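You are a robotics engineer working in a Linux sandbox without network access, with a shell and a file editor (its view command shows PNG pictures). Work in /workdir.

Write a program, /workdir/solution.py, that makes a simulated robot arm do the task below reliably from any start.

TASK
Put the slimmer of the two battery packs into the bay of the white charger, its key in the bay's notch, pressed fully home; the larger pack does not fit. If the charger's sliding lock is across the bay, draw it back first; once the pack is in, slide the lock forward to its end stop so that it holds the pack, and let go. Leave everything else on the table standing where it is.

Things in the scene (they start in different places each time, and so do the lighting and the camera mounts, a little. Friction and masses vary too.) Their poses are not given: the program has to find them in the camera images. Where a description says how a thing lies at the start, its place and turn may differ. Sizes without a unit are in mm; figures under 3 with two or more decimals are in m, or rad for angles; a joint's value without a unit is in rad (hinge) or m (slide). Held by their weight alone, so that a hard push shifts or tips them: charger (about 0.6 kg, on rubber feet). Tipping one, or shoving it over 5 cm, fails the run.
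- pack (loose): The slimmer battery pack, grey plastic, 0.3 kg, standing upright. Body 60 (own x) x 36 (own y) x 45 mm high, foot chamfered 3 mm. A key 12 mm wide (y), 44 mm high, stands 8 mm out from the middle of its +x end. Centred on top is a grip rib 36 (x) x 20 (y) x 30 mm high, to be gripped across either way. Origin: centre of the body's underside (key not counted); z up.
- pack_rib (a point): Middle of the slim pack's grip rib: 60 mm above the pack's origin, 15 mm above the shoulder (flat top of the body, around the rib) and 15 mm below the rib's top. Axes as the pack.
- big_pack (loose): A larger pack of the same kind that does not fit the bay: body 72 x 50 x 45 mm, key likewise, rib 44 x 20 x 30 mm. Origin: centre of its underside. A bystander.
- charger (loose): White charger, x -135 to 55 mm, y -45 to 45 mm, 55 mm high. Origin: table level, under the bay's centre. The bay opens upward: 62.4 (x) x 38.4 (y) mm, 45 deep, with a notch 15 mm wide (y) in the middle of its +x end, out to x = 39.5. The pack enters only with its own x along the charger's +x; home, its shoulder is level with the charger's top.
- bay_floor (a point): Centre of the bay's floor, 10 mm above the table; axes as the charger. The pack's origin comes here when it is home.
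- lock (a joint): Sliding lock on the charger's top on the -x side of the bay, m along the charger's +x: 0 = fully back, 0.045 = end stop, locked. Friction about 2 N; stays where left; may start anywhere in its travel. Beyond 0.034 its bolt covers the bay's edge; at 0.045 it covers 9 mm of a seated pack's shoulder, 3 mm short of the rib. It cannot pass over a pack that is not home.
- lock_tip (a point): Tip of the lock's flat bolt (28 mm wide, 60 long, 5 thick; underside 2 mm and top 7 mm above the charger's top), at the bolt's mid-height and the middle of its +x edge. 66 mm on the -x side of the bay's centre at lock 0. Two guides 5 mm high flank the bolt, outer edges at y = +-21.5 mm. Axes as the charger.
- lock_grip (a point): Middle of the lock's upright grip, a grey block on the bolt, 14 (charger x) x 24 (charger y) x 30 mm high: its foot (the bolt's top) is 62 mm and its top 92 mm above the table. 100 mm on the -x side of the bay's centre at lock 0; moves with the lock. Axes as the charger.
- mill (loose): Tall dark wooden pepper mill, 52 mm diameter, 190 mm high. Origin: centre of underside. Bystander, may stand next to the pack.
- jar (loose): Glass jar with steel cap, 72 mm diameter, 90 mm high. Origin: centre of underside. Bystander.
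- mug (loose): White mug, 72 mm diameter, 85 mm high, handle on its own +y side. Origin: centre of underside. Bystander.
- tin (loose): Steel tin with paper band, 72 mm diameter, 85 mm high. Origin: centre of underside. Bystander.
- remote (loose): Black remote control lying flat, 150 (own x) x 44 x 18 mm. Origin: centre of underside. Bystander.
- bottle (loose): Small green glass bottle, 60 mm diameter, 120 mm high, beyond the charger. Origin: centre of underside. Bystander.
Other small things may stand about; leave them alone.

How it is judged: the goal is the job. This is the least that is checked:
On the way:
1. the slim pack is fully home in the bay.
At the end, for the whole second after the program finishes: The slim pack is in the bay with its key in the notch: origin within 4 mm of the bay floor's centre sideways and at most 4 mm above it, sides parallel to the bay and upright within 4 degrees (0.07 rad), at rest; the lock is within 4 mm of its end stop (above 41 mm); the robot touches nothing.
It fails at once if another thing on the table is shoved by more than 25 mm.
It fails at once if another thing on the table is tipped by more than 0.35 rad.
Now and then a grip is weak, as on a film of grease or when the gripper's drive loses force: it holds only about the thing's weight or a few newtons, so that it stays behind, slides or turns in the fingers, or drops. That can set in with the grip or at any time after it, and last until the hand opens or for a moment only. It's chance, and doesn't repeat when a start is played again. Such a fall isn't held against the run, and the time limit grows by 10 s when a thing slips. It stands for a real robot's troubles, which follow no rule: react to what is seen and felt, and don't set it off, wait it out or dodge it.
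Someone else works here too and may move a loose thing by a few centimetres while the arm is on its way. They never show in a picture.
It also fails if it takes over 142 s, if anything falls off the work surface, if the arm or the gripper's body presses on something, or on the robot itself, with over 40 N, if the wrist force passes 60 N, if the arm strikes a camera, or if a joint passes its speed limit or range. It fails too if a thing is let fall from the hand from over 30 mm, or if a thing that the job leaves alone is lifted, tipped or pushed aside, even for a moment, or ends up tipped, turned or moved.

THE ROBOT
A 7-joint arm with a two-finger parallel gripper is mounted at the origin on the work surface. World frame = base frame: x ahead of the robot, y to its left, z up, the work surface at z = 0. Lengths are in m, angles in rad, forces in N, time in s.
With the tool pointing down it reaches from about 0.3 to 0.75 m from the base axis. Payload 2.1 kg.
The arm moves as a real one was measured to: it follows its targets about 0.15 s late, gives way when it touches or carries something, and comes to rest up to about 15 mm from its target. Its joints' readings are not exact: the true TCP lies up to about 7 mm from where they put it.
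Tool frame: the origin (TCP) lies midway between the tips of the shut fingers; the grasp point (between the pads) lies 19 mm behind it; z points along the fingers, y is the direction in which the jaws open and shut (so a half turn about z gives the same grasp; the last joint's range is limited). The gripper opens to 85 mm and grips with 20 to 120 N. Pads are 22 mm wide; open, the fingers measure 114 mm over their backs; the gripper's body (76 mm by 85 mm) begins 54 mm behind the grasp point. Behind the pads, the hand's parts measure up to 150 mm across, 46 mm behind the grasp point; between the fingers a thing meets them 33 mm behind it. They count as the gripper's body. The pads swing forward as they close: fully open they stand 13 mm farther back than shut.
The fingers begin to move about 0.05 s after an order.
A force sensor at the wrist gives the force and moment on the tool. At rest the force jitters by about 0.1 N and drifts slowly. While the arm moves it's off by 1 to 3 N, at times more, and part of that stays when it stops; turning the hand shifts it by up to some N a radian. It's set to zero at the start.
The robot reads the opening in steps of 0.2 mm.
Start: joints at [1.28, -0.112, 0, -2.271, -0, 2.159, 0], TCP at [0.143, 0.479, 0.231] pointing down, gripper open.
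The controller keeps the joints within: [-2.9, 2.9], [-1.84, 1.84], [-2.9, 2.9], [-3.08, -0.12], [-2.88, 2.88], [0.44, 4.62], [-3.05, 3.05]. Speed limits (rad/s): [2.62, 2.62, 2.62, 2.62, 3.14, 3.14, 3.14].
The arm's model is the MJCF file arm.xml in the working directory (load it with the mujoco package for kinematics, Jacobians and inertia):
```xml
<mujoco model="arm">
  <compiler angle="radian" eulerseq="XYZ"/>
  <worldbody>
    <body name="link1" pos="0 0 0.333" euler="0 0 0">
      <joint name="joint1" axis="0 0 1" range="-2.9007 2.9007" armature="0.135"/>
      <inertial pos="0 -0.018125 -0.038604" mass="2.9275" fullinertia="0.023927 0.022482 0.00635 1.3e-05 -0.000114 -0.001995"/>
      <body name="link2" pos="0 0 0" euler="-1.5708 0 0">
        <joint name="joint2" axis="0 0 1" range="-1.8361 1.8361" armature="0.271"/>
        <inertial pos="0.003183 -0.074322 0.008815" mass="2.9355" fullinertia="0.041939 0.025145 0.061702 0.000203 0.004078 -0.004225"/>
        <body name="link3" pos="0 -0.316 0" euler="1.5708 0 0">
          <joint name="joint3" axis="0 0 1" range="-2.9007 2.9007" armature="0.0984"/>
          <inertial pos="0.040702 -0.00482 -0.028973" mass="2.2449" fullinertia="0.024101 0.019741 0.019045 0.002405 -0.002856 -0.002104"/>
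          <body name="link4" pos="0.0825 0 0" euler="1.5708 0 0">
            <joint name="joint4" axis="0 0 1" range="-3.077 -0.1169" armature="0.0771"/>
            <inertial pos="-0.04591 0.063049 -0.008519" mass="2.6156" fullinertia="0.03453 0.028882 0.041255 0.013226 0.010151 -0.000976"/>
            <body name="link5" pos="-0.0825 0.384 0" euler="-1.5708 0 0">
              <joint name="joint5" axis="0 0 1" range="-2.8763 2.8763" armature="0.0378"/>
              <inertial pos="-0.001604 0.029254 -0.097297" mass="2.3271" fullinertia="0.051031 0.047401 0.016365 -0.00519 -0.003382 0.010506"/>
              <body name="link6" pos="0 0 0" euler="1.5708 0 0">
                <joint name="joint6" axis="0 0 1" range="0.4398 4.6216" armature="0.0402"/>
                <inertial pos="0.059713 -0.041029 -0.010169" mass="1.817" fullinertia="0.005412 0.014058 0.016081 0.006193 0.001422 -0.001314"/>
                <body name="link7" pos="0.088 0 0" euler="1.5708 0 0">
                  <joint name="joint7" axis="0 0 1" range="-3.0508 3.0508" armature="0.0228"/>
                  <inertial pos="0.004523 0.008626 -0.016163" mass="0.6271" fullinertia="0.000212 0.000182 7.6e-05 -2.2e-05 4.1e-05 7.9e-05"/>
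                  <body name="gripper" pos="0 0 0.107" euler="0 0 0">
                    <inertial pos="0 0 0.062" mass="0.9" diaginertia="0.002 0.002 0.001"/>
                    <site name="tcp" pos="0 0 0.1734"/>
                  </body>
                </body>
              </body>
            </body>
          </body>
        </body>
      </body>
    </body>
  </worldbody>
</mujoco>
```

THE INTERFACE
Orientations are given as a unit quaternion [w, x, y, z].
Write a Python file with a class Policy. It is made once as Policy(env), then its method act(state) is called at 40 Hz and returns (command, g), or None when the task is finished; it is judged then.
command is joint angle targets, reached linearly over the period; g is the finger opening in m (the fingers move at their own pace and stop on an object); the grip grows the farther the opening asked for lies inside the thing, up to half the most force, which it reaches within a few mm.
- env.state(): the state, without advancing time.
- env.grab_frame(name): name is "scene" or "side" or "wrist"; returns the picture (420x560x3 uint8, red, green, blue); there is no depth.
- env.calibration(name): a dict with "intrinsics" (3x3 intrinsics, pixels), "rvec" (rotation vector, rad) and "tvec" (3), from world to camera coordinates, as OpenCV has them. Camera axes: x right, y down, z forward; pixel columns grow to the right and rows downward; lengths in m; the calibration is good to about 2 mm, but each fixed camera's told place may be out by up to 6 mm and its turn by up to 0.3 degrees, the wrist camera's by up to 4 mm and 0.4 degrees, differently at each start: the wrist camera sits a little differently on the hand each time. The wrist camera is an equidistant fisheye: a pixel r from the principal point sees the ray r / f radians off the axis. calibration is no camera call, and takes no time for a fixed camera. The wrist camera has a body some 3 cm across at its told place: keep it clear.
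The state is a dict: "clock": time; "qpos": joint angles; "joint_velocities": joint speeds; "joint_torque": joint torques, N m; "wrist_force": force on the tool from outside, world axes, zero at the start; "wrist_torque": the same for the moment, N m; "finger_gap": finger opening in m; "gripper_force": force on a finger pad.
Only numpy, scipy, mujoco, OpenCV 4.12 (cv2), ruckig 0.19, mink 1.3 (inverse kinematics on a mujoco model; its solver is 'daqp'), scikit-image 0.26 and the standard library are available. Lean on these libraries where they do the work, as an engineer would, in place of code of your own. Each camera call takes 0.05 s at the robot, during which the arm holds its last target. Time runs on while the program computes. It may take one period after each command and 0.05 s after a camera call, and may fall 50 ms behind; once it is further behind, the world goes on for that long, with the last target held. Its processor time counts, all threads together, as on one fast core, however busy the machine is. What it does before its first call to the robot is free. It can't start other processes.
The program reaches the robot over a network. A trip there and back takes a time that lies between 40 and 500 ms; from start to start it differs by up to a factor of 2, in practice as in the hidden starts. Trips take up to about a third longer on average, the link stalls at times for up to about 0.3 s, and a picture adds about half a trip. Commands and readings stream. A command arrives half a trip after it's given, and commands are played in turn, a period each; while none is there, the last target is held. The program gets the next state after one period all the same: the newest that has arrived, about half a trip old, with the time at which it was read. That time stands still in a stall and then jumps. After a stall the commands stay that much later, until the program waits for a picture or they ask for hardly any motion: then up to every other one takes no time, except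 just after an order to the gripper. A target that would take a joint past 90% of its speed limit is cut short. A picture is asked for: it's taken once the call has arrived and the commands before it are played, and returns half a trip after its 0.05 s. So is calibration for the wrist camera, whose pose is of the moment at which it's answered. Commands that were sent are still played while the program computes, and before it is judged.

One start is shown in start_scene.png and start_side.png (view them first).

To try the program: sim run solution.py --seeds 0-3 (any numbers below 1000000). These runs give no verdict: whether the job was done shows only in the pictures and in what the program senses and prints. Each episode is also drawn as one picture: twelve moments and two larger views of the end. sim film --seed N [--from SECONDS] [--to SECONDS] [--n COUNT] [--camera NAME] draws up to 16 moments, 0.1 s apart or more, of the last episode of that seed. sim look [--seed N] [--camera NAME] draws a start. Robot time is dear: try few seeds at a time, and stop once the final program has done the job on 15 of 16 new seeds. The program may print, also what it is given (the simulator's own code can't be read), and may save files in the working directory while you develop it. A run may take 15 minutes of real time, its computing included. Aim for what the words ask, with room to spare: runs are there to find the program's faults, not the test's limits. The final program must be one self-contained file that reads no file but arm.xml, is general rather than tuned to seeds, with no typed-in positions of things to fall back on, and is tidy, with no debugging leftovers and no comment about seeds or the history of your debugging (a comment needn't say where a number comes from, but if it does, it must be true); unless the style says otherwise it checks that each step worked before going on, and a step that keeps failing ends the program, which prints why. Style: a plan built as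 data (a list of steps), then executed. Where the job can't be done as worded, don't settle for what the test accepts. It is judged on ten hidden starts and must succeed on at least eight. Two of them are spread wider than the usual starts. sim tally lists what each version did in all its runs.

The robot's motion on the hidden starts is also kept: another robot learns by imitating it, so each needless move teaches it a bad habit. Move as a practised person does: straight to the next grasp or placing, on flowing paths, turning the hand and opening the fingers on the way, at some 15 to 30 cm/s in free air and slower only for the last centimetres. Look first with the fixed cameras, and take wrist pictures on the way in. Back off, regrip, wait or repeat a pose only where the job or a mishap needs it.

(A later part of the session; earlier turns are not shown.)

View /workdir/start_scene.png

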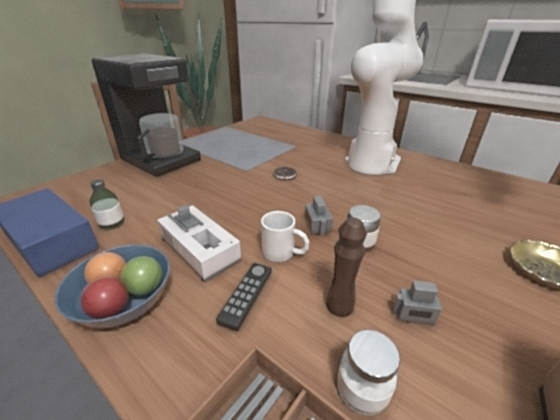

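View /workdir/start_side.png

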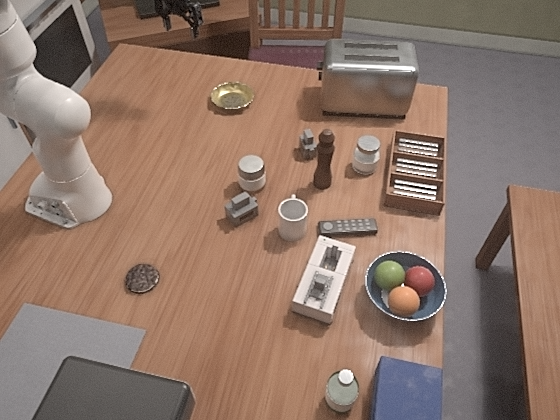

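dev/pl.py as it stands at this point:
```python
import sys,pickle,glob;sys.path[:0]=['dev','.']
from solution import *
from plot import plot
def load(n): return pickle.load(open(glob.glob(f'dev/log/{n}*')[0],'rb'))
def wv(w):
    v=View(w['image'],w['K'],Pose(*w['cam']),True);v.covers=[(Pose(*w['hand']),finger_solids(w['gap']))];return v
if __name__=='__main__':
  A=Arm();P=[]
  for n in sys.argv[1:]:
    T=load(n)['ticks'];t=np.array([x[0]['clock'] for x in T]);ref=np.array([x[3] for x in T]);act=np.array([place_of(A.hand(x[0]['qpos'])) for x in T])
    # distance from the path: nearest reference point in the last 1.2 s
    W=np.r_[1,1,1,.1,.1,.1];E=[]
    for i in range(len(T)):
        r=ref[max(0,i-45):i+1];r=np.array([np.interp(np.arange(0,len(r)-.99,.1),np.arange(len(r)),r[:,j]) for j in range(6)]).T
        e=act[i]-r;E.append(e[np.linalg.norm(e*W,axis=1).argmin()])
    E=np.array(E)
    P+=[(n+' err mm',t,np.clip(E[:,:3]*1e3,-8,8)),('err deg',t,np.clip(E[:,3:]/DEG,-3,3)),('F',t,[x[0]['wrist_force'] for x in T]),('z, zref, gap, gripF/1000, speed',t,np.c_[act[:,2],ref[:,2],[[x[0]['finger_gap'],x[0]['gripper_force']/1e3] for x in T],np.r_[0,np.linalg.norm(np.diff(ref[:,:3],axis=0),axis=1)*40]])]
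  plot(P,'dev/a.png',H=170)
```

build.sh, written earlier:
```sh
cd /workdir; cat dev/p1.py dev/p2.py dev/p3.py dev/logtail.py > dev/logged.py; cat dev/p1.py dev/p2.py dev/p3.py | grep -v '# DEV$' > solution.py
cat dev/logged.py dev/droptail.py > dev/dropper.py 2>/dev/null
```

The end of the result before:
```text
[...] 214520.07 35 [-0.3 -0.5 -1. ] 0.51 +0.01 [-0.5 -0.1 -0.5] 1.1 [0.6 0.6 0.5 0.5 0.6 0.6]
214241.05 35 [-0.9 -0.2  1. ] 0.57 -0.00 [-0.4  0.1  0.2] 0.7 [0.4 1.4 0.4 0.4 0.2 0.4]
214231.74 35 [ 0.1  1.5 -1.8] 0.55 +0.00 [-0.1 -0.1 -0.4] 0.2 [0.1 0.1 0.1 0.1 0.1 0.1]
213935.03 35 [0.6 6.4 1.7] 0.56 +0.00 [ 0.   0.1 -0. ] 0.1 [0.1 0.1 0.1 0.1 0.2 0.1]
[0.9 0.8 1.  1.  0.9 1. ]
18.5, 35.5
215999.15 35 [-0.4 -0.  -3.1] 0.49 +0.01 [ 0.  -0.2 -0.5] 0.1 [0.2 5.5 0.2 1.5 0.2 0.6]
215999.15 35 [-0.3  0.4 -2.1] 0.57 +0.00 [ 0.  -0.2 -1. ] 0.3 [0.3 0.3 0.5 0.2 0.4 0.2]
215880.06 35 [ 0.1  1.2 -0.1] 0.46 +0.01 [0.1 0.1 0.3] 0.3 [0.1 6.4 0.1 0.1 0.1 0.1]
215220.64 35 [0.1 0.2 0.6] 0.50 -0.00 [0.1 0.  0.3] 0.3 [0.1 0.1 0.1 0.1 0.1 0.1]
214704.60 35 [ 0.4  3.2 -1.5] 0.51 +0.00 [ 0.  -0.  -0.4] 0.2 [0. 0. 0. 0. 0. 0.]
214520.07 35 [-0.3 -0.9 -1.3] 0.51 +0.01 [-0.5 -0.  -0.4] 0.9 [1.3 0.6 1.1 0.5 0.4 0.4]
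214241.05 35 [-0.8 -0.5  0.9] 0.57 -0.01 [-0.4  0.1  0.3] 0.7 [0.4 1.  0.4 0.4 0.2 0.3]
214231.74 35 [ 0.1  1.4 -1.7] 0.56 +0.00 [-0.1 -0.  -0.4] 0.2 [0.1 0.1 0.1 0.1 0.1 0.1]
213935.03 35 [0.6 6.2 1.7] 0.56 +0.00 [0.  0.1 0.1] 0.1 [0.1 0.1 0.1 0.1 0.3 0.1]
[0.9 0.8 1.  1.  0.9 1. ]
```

```bash
cd /workdir && sed -i -E "s/rectangle\(-18, 18, [0-9., ]+\), y\)/rectangle(-18, 18, 20, 36), y)/" dev/p1.py && sh dev/build.sh && grep -n -A1 '^LABELS' solution.py; awk 'length>120{print NR}' solution.py; md5sum solution.py; sim run solution.py --seeds 203-206 2>&1 | cut -c1-170
```

```text
221:LABELS = [(a[[0, 2, 1]], b[[0, 2, 1]]) for y in (-17.6, 17.6) for a, b in outline(rectangle(-18, 18, 20, 36), y)]
222-HELD_PACK = pack_shape(*SLIM, 2, LABELS)  # from close by, the dark label on each side shows too
aff44adf396834ebeade101bf71fff0d  solution.py
seed 203: ran (28.48 s, 0.62 s of it while the program computed)
  peaks (forces smoothed over 0.04 s; joint_speed as a share of its limit): {'wrist_N': 7.52, 'joint_speed': 0.53}; upsets: ['pack was moved 23 mm at 12.2 s']
  printed:
      0.0 s  survey the table
      1.3 s  sight the lock
      6.7 s  draw the lock back
      9.3 s  sight the pack
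     13.1 s  grip the pack
     15.0 s  carry the pack to the bay
     18.1 s  line the pack up
     19.0 s  press the pack home
     22.1 s  close the lock
     25.4 s  check the result
     27.0 s  done: the pack is home and locked
seed 204: ran (17.7 s, 0.86 s of it while the program computed)
  peaks (forces smoothed over 0.04 s; joint_speed as a share of its limit): {'wrist_N': 9.46, 'joint_speed': 0.32}
  printed:
      0.0 s  survey the table
      1.1 s  sight the pack
      4.8 s  grip the pack
      6.4 s  carry the pack to the bay
      8.8 s  line the pack up
      9.4 s  press the pack home
     12.5 s  close the lock
     14.8 s  check the result
     16.2 s  done: the pack is home and locked
seed 205: ran (18.93 s, 0.51 s of it while the program computed)
  peaks (forces smoothed over 0.04 s; joint_speed as a share of its limit): {'wrist_N': 8.51, 'joint_speed': 0.21}; upsets: ['pack was moved 21 mm at 3.7 s']
  printed:
      0.0 s  survey the table
      1.5 s  sight the pack
      4.8 s  grip the pack
      6.7 s  carry the pack to the bay
      9.8 s  line the pack up
     10.7 s  press the pack home
     13.8 s  close the lock
     15.9 s  check the result
     17.4 s  done: the pack is home and locked
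seed 206: ran (18.92 s, 0.57 s of it while the program computed)
  peaks (forces smoothed over 0.04 s; joint_speed as a share of its limit): {'wrist_N': 9.24, 'joint_speed': 0.47}; upsets: ['pack was moved 22 mm at 4.7 s']
  printed:
      0.0 s  survey the table
      1.2 s  sight the pack
      5.4 s  grip the pack
      7.2 s  carry the pack to the bay
      9.8 s  line the pack up
     10.5 s  press the pack home
     13.7 s  close the lock
     16.0 s  check the result
     17.4 s  done: the pack is home and locked
seed 203 drawn, picture: /workdir/pics/film_85_203.png
seed 204 drawn, picture: /workdir/pics/film_85_204.png
seed 205 drawn, picture: /workdir/pics/film_85_205.png
seed 206 drawn, picture: /workdir/pics/film_85_206.png
4 run
```

```bash
cd /workdir && sim run solution.py --seeds 207-210 2>&1 | grep -vE ' s  (survey|sight|grip the|carry|line|press|close|check)' | cut -c1-200;  sim run solution.py --seeds 211-214 2>&1 | grep -vE ' s  (survey|sight|grip the|carry|line|press|close|check)'| cut -c1-200
```

View /workdir/pics/film_85_203.png

```text
seed 207: ran (19.0 s, 0.82 s of it while the program computed)
  peaks (forces smoothed over 0.04 s; joint_speed as a share of its limit): {'wrist_N': 9.59, 'joint_speed': 0.32}; upsets: ['pack was moved 16 mm at 3.8 s']
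  printed:
     17.4 s  done: the pack is home and locked
seed 208: ran (23.05 s, 0.65 s of it while the program computed)
  peaks (forces smoothed over 0.04 s; joint_speed as a share of its limit): {'wrist_N': 6.25, 'joint_speed': 0.53}
  printed:
      5.3 s  draw the lock back
     21.5 s  done: the pack is home and locked
seed 209: ran (25.28 s, 0.64 s of it while the program computed)
  peaks (forces smoothed over 0.04 s; joint_speed as a share of its limit): {'wrist_N': 8.03, 'joint_speed': 0.4}
  printed:
      6.2 s  draw the lock back
     23.8 s  done: the pack is home and locked
seed 210: ran (22.91 s, 0.42 s of it while the program computed)
  peaks (forces smoothed over 0.04 s; joint_speed as a share of its limit): {'wrist_N': 8.67, 'joint_speed': 0.31}; upsets: ['pack was moved 23 mm at 3.7 s']
  printed:
      5.5 s  draw the lock back
     21.4 s  done: the pack is home and locked
seed 207 drawn, picture: /workdir/pics/film_89_207.png
seed 208 drawn, picture: /workdir/pics/film_89_208.png
seed 209 drawn, picture: /workdir/pics/film_89_209.png
seed 210 drawn, picture: /workdir/pics/film_89_210.png
4 run
seed 211: ran (22.43 s, 1.07 s of it while the program computed)
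  peaks (forces smoothed over 0.04 s; joint_speed as a share of its limit): {'wrist_N': 8.68, 'joint_speed': 0.61}; upsets: ['pack was moved 22 mm at 5.0 s']
  printed:
     20.8 s  done: the pack is home and locked
seed 212: ran (25.0 s, 1.02 s of it while the program computed)
  peaks (forces smoothed over 0.04 s; joint_speed as a share of its limit): {'wrist_N': 8.96, 'joint_speed': 0.51}
  printed:
      8.9 s  mishap: the pack slipped out of the fingers
     23.4 s  done: the pack is home and locked
seed 213: ran (17.76 s, 0.78 s of it while the program computed)
  peaks (forces smoothed over 0.04 s; joint_speed as a share of its limit): {'wrist_N': 7.44, 'joint_speed': 0.49}
  printed:
     16.3 s  done: the pack is home and locked
seed 214: ran (18.96 s, 0.68 s of it while the program computed)
  peaks (forces smoothed over 0.04 s; joint_speed as a share of its limit): {'wrist_N': 9.74, 'joint_speed': 0.34}; upsets: ['pack was moved 24 mm at 4.8 s']
  printed:
     17.5 s  done: the pack is home and locked
seed 211 drawn, picture: /workdir/pics/film_93_211.png
seed 212 drawn, picture: /workdir/pics/film_93_212.png
seed 213 drawn, picture: /workdir/pics/film_93_213.png
seed 214 drawn, picture: /workdir/pics/film_93_214.png
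4 run
```

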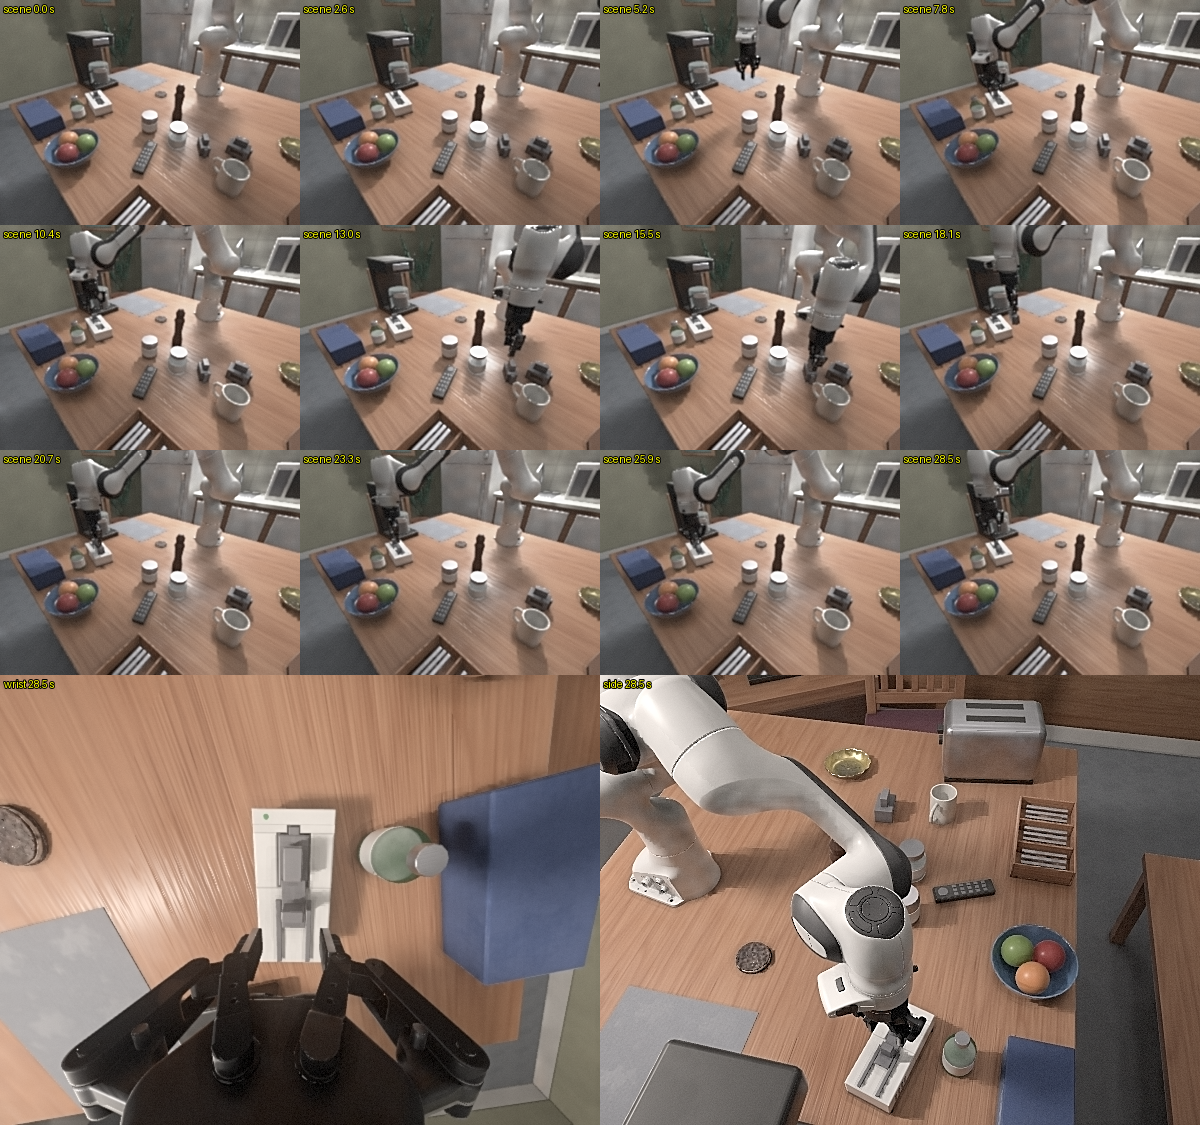

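```bash
cd /workdir && sim film --seed 212 --from 6.5 --to 14 --n 16 --camera scene; cp pics/$(ls -t pics | head -1) dev/b.png; cat > dev/t19.py <<'E'
from pl import *
np.set_printoptions(precision=0,suppress=True,linewidth=170)
for f in sorted(glob.glob('dev/st/*.pkl')):
    d=pickle.load(open(f,'rb'))
    class Env:
        def state(s): return dict(d['s1'])
        def calibration(s,n): return d[n+'_cal']
        def grab_frame(s,n): return d[n]
    r=Robot(Env());r.mount=1;j=Job(r);list(j.survey());V=r.fixed_views()
    def green(v):
        R,G,B=cv2.split(np.float32(v.image));return np.float32((G-R>3)&(G-B>2)&(G-B<45))
    s=sum(column_contrast(v,green(v),np.linspace(.02,.08,5),.04) for v in V);s[np.linalg.norm(GRID-j.charger.p[:2],axis=2)>.25]=-1
    b=GRID[peaks(s,1,0)[0]];balls=np.array([[*b,z,rr] for z,rr in ((.03,.03),(.06,.03),(.09,.016),(.107,.014))])
    out=[]
    def go(legs):
        sol=hand_solids(r.opening)
        if r.carrying: p=j.held(corners(PACK.solids)-[0,0,.003]);sol=np.array([*sol,[p.min(0),p.max(0)]])
        P=blend(r.place,legs);out.append(min(99,1e3*clearance(P[::2],sol,balls).min()));r.place=P[-1]
    if j.lock_in_the_way:
        j.grip=j.choose(LOCK_GRIPS,[j.lock_pose(j.lock),j.lock_pose(LOCK_BACK)]);r.opening=j.grip.opening
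        go(j.way_to(place_of(j.lock_pose(j.lock)@j.grip.hand@STAND_OFF))+[Leg(place_of(j.lock_pose(t)@j.grip.hand),.1) for t in (j.lock,LOCK_BACK)]);j.lock=LOCK_BACK
    j.choose_pack_grip();go(j.way_to(place_of(j.pack@j.grip.hand@STAND_OFF))+[Leg(place_of(j.pack@j.grip.hand),.1)])
    r.carrying=True;j.held=j.grip.hand.inv();r.opening=j.grip.width
    go(j.way_to(place_of(j.charger@Pose.upright(0,0,SAFE_HEIGHT)@j.grip.hand)));r.carrying=False;r.opening=j.grip.opening
    go([Leg(place_of(j.charger@HOME@j.grip.hand),.1)])
    j.grip=j.choose(LOCK_GRIPS,[j.lock_pose(j.lock),j.lock_pose(LOCK_STOP)]);r.opening=j.grip.opening
    go([Leg(place_of(j.lock_pose(t)@j.grip.hand),.1) for t in (j.lock,LOCK_STOP)])
    print(f[7:10],round(float(s.max()),2),b*1e3,j.charger.inv()(np.r_[b,0])[:2]*1e3,np.array(out))
E
python dev/t19.py
```

View /workdir/dev/b.png

```text
picture: /workdir/pics/part_5_212.png
000 0.84 [ 715. -375.] [-245.  -49.] [99 99 99 99]
001 0.86 [ 715. -310.] [  22. -248.] [99 99 99 99]
002 0.53 [ 670. -345.] [-94. -84.] [99. 77. 55. 14.]
003 0.0 [ 230. -115.] [-121.  218.] [99 99 99 99 99]
004 0.7 [785. -80.] [ 167. -184.] [99 99 99 99 99]
005 0.03 [ 765. -105.] [  72. -236.] [99 99 99 99 99]
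006 1.13 [ 740. -345.] [-156. -126.] [99. 99. 99. 63.]
007 0.0 [ 200. -180.] [-56. 243.] [99 99 99 99]
008 0.29 [ 595. -340.] [-205.  -12.] [99. 99. 99. 81.]
009 0.93 [ 740. -335.] [-156. -120.] [58. 58. 99. 99. 60.]
010 1.0 [800. -70.] [183. -84.] [99 99 99 99]
011 0.47 [ 660. -360.] [ -44. -217.] [99 99 99 99]
012 0.92 [ 735. -400.] [-187. -158.] [99 99 99 99]
013 0.57 [780. -85.] [ 151. -198.] [99 99 99 99 99]
014 1.1 [ 735. -370.] [-148. -169.] [95. 95. 99. 99. 96.]
015 0.98 [ 680. -385.] [-196. -111.] [99. 99. 99. 94.]
016 1.24 [ 720. -315.] [-149. -114.] [99. 99. 99. 63.]
017 1.21 [ 710. -355.] [-121. -134.] [99. 99. 99. 60.]
018 0.87 [790. -80.] [ 163. -125.] [99 99 99 99 99]
019 0.0 [ 215. -140.] [-135.  210.] [99 99 99 99]
020 1.19 [ 695. -310.] [ -61. -136.] [99. 99. 66. 56.]
021 1.13 [ 685. -335.] [ -81. -121.] [99. 98. 68. 43.]
022 1.05 [790. -70.] [  -1. -198.] [99 99 99 99]
023 1.02 [ 685. -385.] [-132. -212.] [99 99 99 99]
024 1.14 [ 690. -345.] [-100. -202.] [99 99 99 99 99]
025 0.0 [ 185. -160.] [-54. 244.] [99 99 99 99]
026 0.59 [780. -80.] [  57. -242.] [99 99 99 99]
027 1.29 [ 695. -395.] [ -64. -214.] [99 99 99 99]
028 0.95 [790. -80.] [   8. -103.] [99. 71. 57. 35.]
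029 0.04 [ 775. -150.] [  88. -234.] [99 99 99 99 99]
030 0.22 [ 750. -290.] [-108. -225.] [99 99 99 99 99]
031 1.08 [ 690. -345.] [-195.  -73.] [99. 99. 99. 79.]
```

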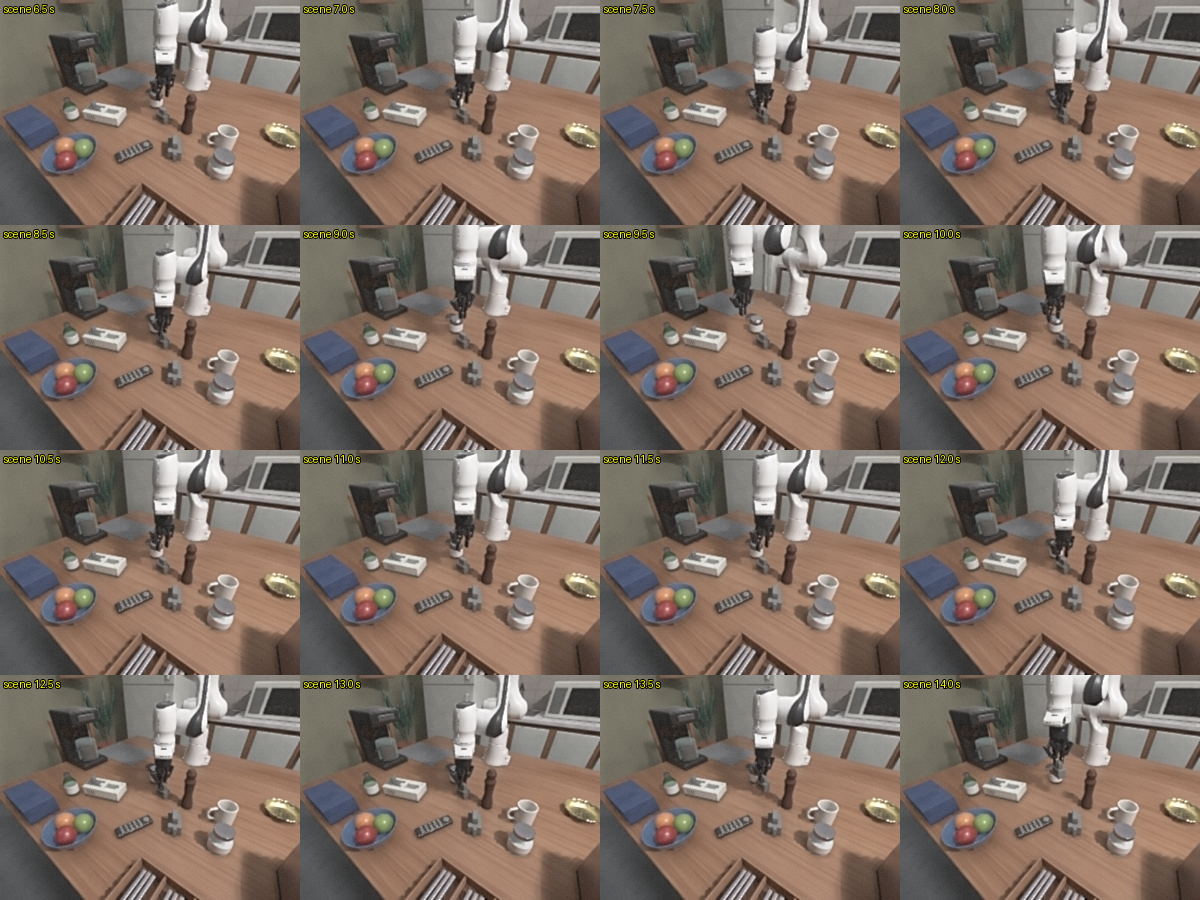

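```bash
cd /workdir && sim run solution.py --seeds 215-219 2>&1 | grep -vE ' s  (survey|sight|grip the|carry|line|press|close|check)' | cut -c1-200; sim tally | tail -4; md5sum solution.py; python - <<'E'
import cv2,glob,os,numpy as np
T=[]
for s in range(204,220):
    f=max(glob.glob(f'pics/film_*_{s}.png'),key=os.path.getmtime);im=cv2.imread(f)[675:,:600]
    t=cv2.resize(im[60:360,170:430],None,fx=1.5,fy=1.5,interpolation=cv2.INTER_CUBIC);cv2.putText(t,str(s),(5,25),0,.8,(0,255,255),2);T.append(t)
cv2.imwrite('dev/a.png',np.vstack([np.hstack(T[i:i+4]) for i in range(0,16,4)]))
E
```

View /workdir/dev/a.png

```text
seed 215: ran (19.32 s, 1.09 s of it while the program computed)
  peaks (forces smoothed over 0.04 s; joint_speed as a share of its limit): {'wrist_N': 7.25, 'joint_speed': 0.6}; upsets: ['pack was moved 25 mm at 3.4 s']
  printed:
     17.8 s  done: the pack is home and locked
seed 216: ran (18.42 s, 0.67 s of it while the program computed)
  peaks (forces smoothed over 0.04 s; joint_speed as a share of its limit): {'wrist_N': 7.14, 'joint_speed': 0.29}; upsets: ['pack was moved 17 mm at 3.1 s']
  printed:
     16.9 s  done: the pack is home and locked
seed 217: ran (24.17 s, 0.95 s of it while the program computed)
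  peaks (forces smoothed over 0.04 s; joint_speed as a share of its limit): {'wrist_N': 9.53, 'joint_speed': 0.29}
  printed:
      5.7 s  draw the lock back
     22.7 s  done: the pack is home and locked
seed 218: ran (17.63 s, 0.64 s of it while the program computed)
  peaks (forces smoothed over 0.04 s; joint_speed as a share of its limit): {'wrist_N': 9.05, 'joint_speed': 0.44}; upsets: ['pack was moved 30 mm at 3.3 s']
  printed:
     16.2 s  done: the pack is home and locked
seed 219: ran (23.77 s, 0.8 s of it while the program computed)
  peaks (forces smoothed over 0.04 s; joint_speed as a share of its limit): {'wrist_N': 9.93, 'joint_speed': 0.34}; upsets: ['pack was moved 19 mm at 4.4 s']
  printed:
      8.2 s  mishap: the grip went weak
      8.2 s  set the pack down
      8.6 s  mishap: the pack slipped out of the fingers
     22.3 s  done: the pack is home and locked
seed 215 drawn, picture: /workdir/pics/film_98_215.png
seed 216 drawn, picture: /workdir/pics/film_98_216.png
seed 217 drawn, picture: /workdir/pics/film_98_217.png
seed 218 drawn, picture: /workdir/pics/film_98_218.png
seed 219 drawn, picture: /workdir/pics/film_98_219.png
5 run
version 10, dev/toppler.py: 4 runs, on seeds 15,19,21-22; peak wrist force 12 N, highest fall 4 mm, largest shift of a thing to be left alone 0 mm
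version 11, dev/logged.py: 5 runs, on seeds 22,25,28,30,203; peak wrist force 25 N, highest fall 0 mm, largest shift of a thing to be left alone 0 mm
version 12, solution.py: 4 runs, on seeds 200-203; peak wrist force 18 N, highest fall 2 mm, largest shift of a thing to be left alone 0 mm
version 13, solution.py as it stands: 17 runs, on seeds 203-219; peak wrist force 10 N, highest fall 0 mm, largest shift of a thing to be left alone 0 mm
aff44adf396834ebeade101bf71fff0d  solution.py
```

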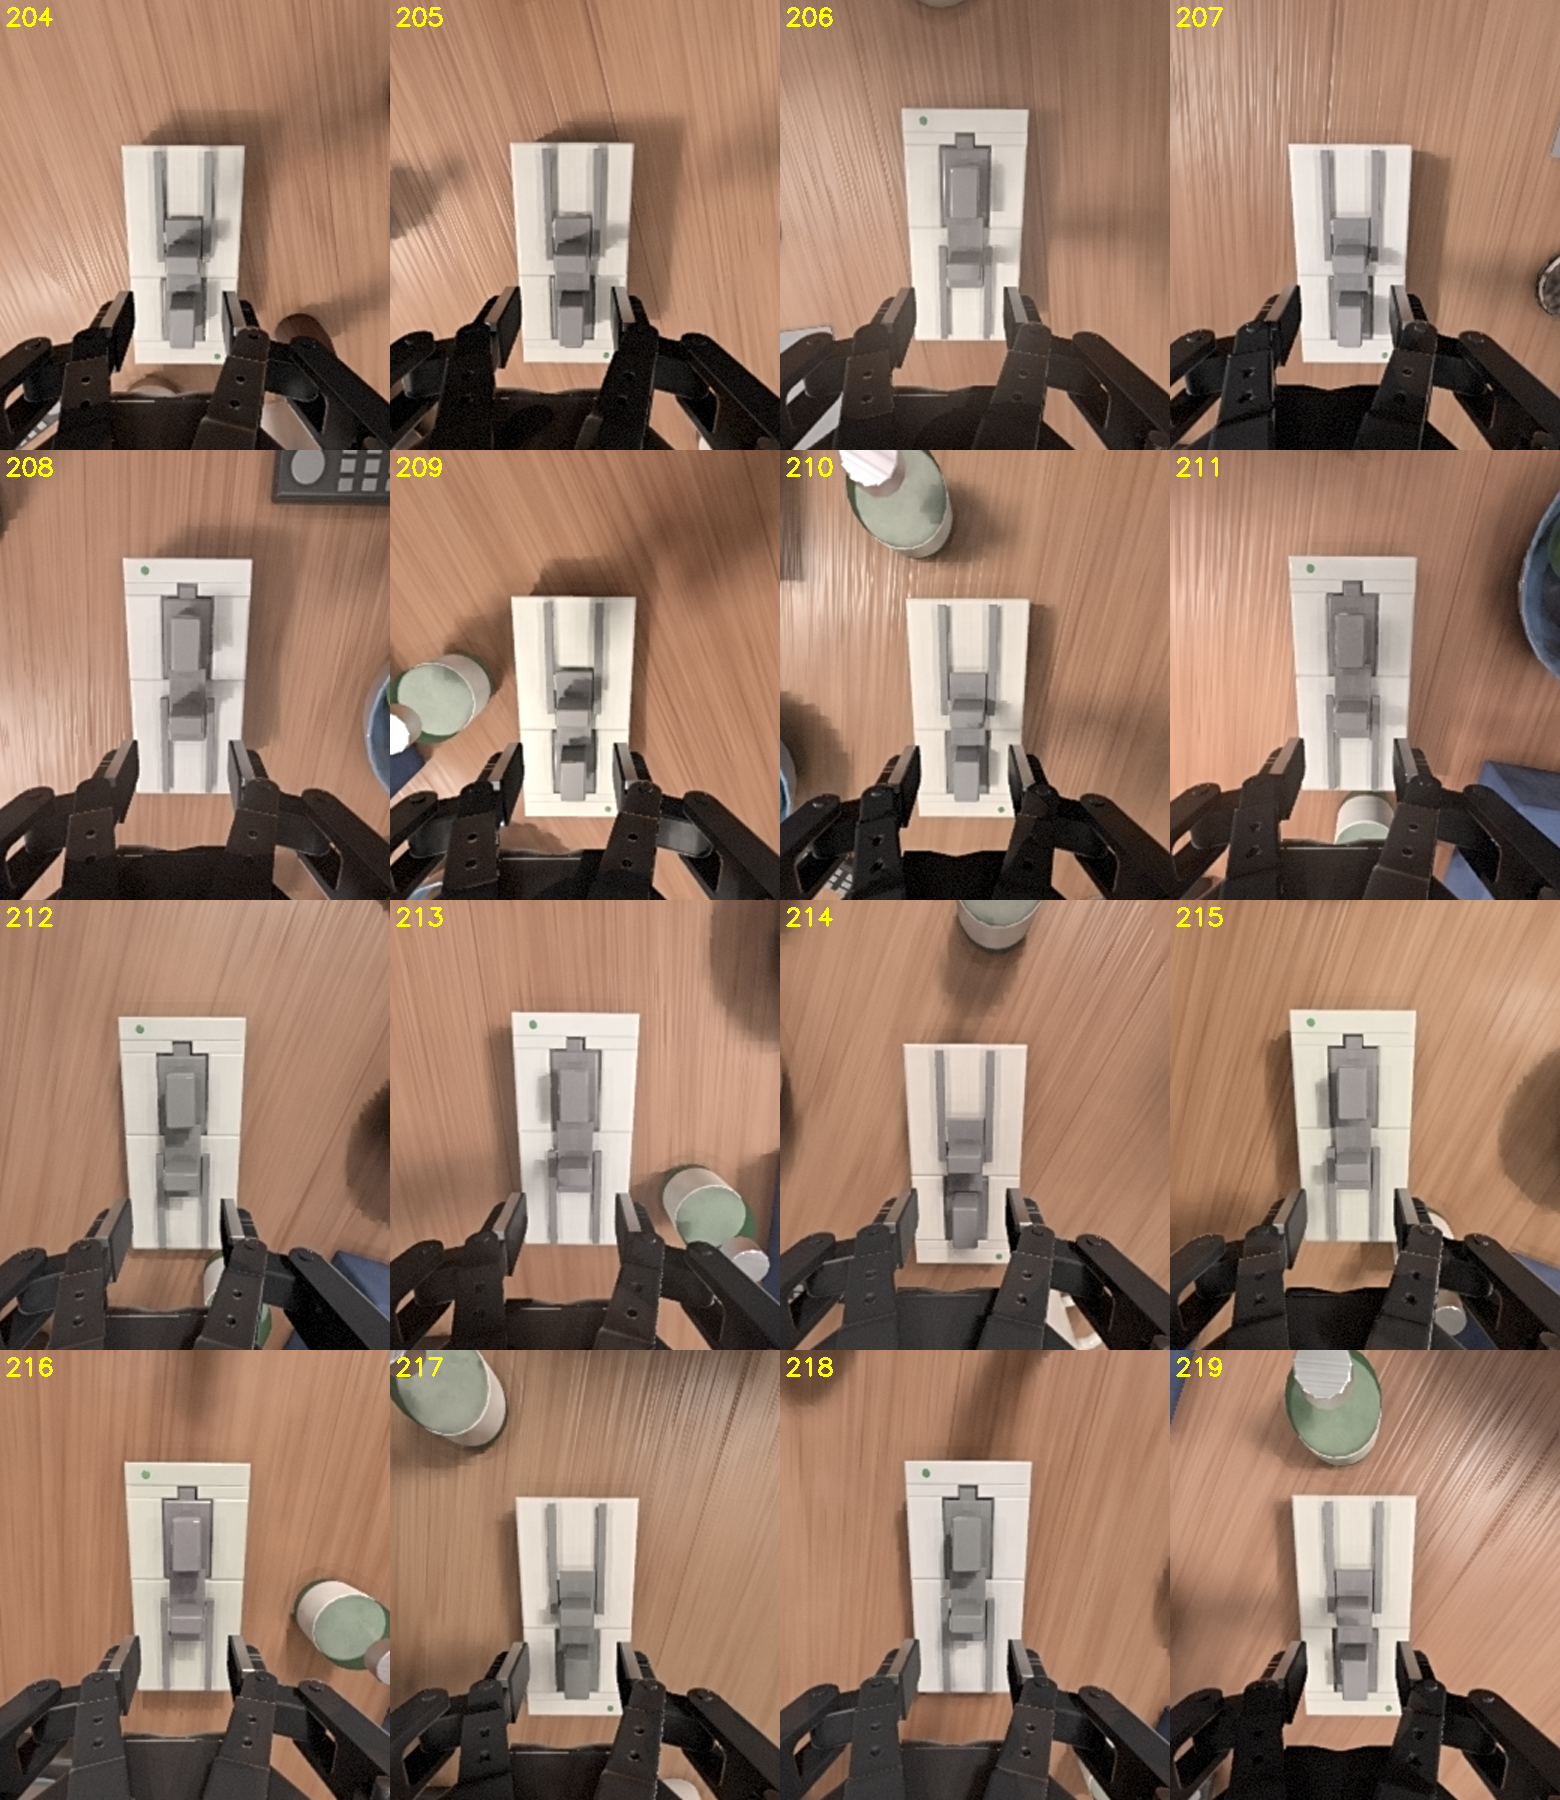

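```bash
cd /workdir && grep -n -iE 'seed|debug|# DEV|\.last|pickle|open\(|print\(|xml' solution.py; sim tally | tail -1
```

```text
754:        self.model = mujoco.MjModel.from_xml_path("arm.xml")
1436:        print(f"{self.robot.state['clock']:5.1f} s  {text}")
version 13, solution.py as it stands: 17 runs, on seeds 203-219; peak wrist force 10 N, highest fall 0 mm, largest shift of a thing to be left alone 0 mm
```

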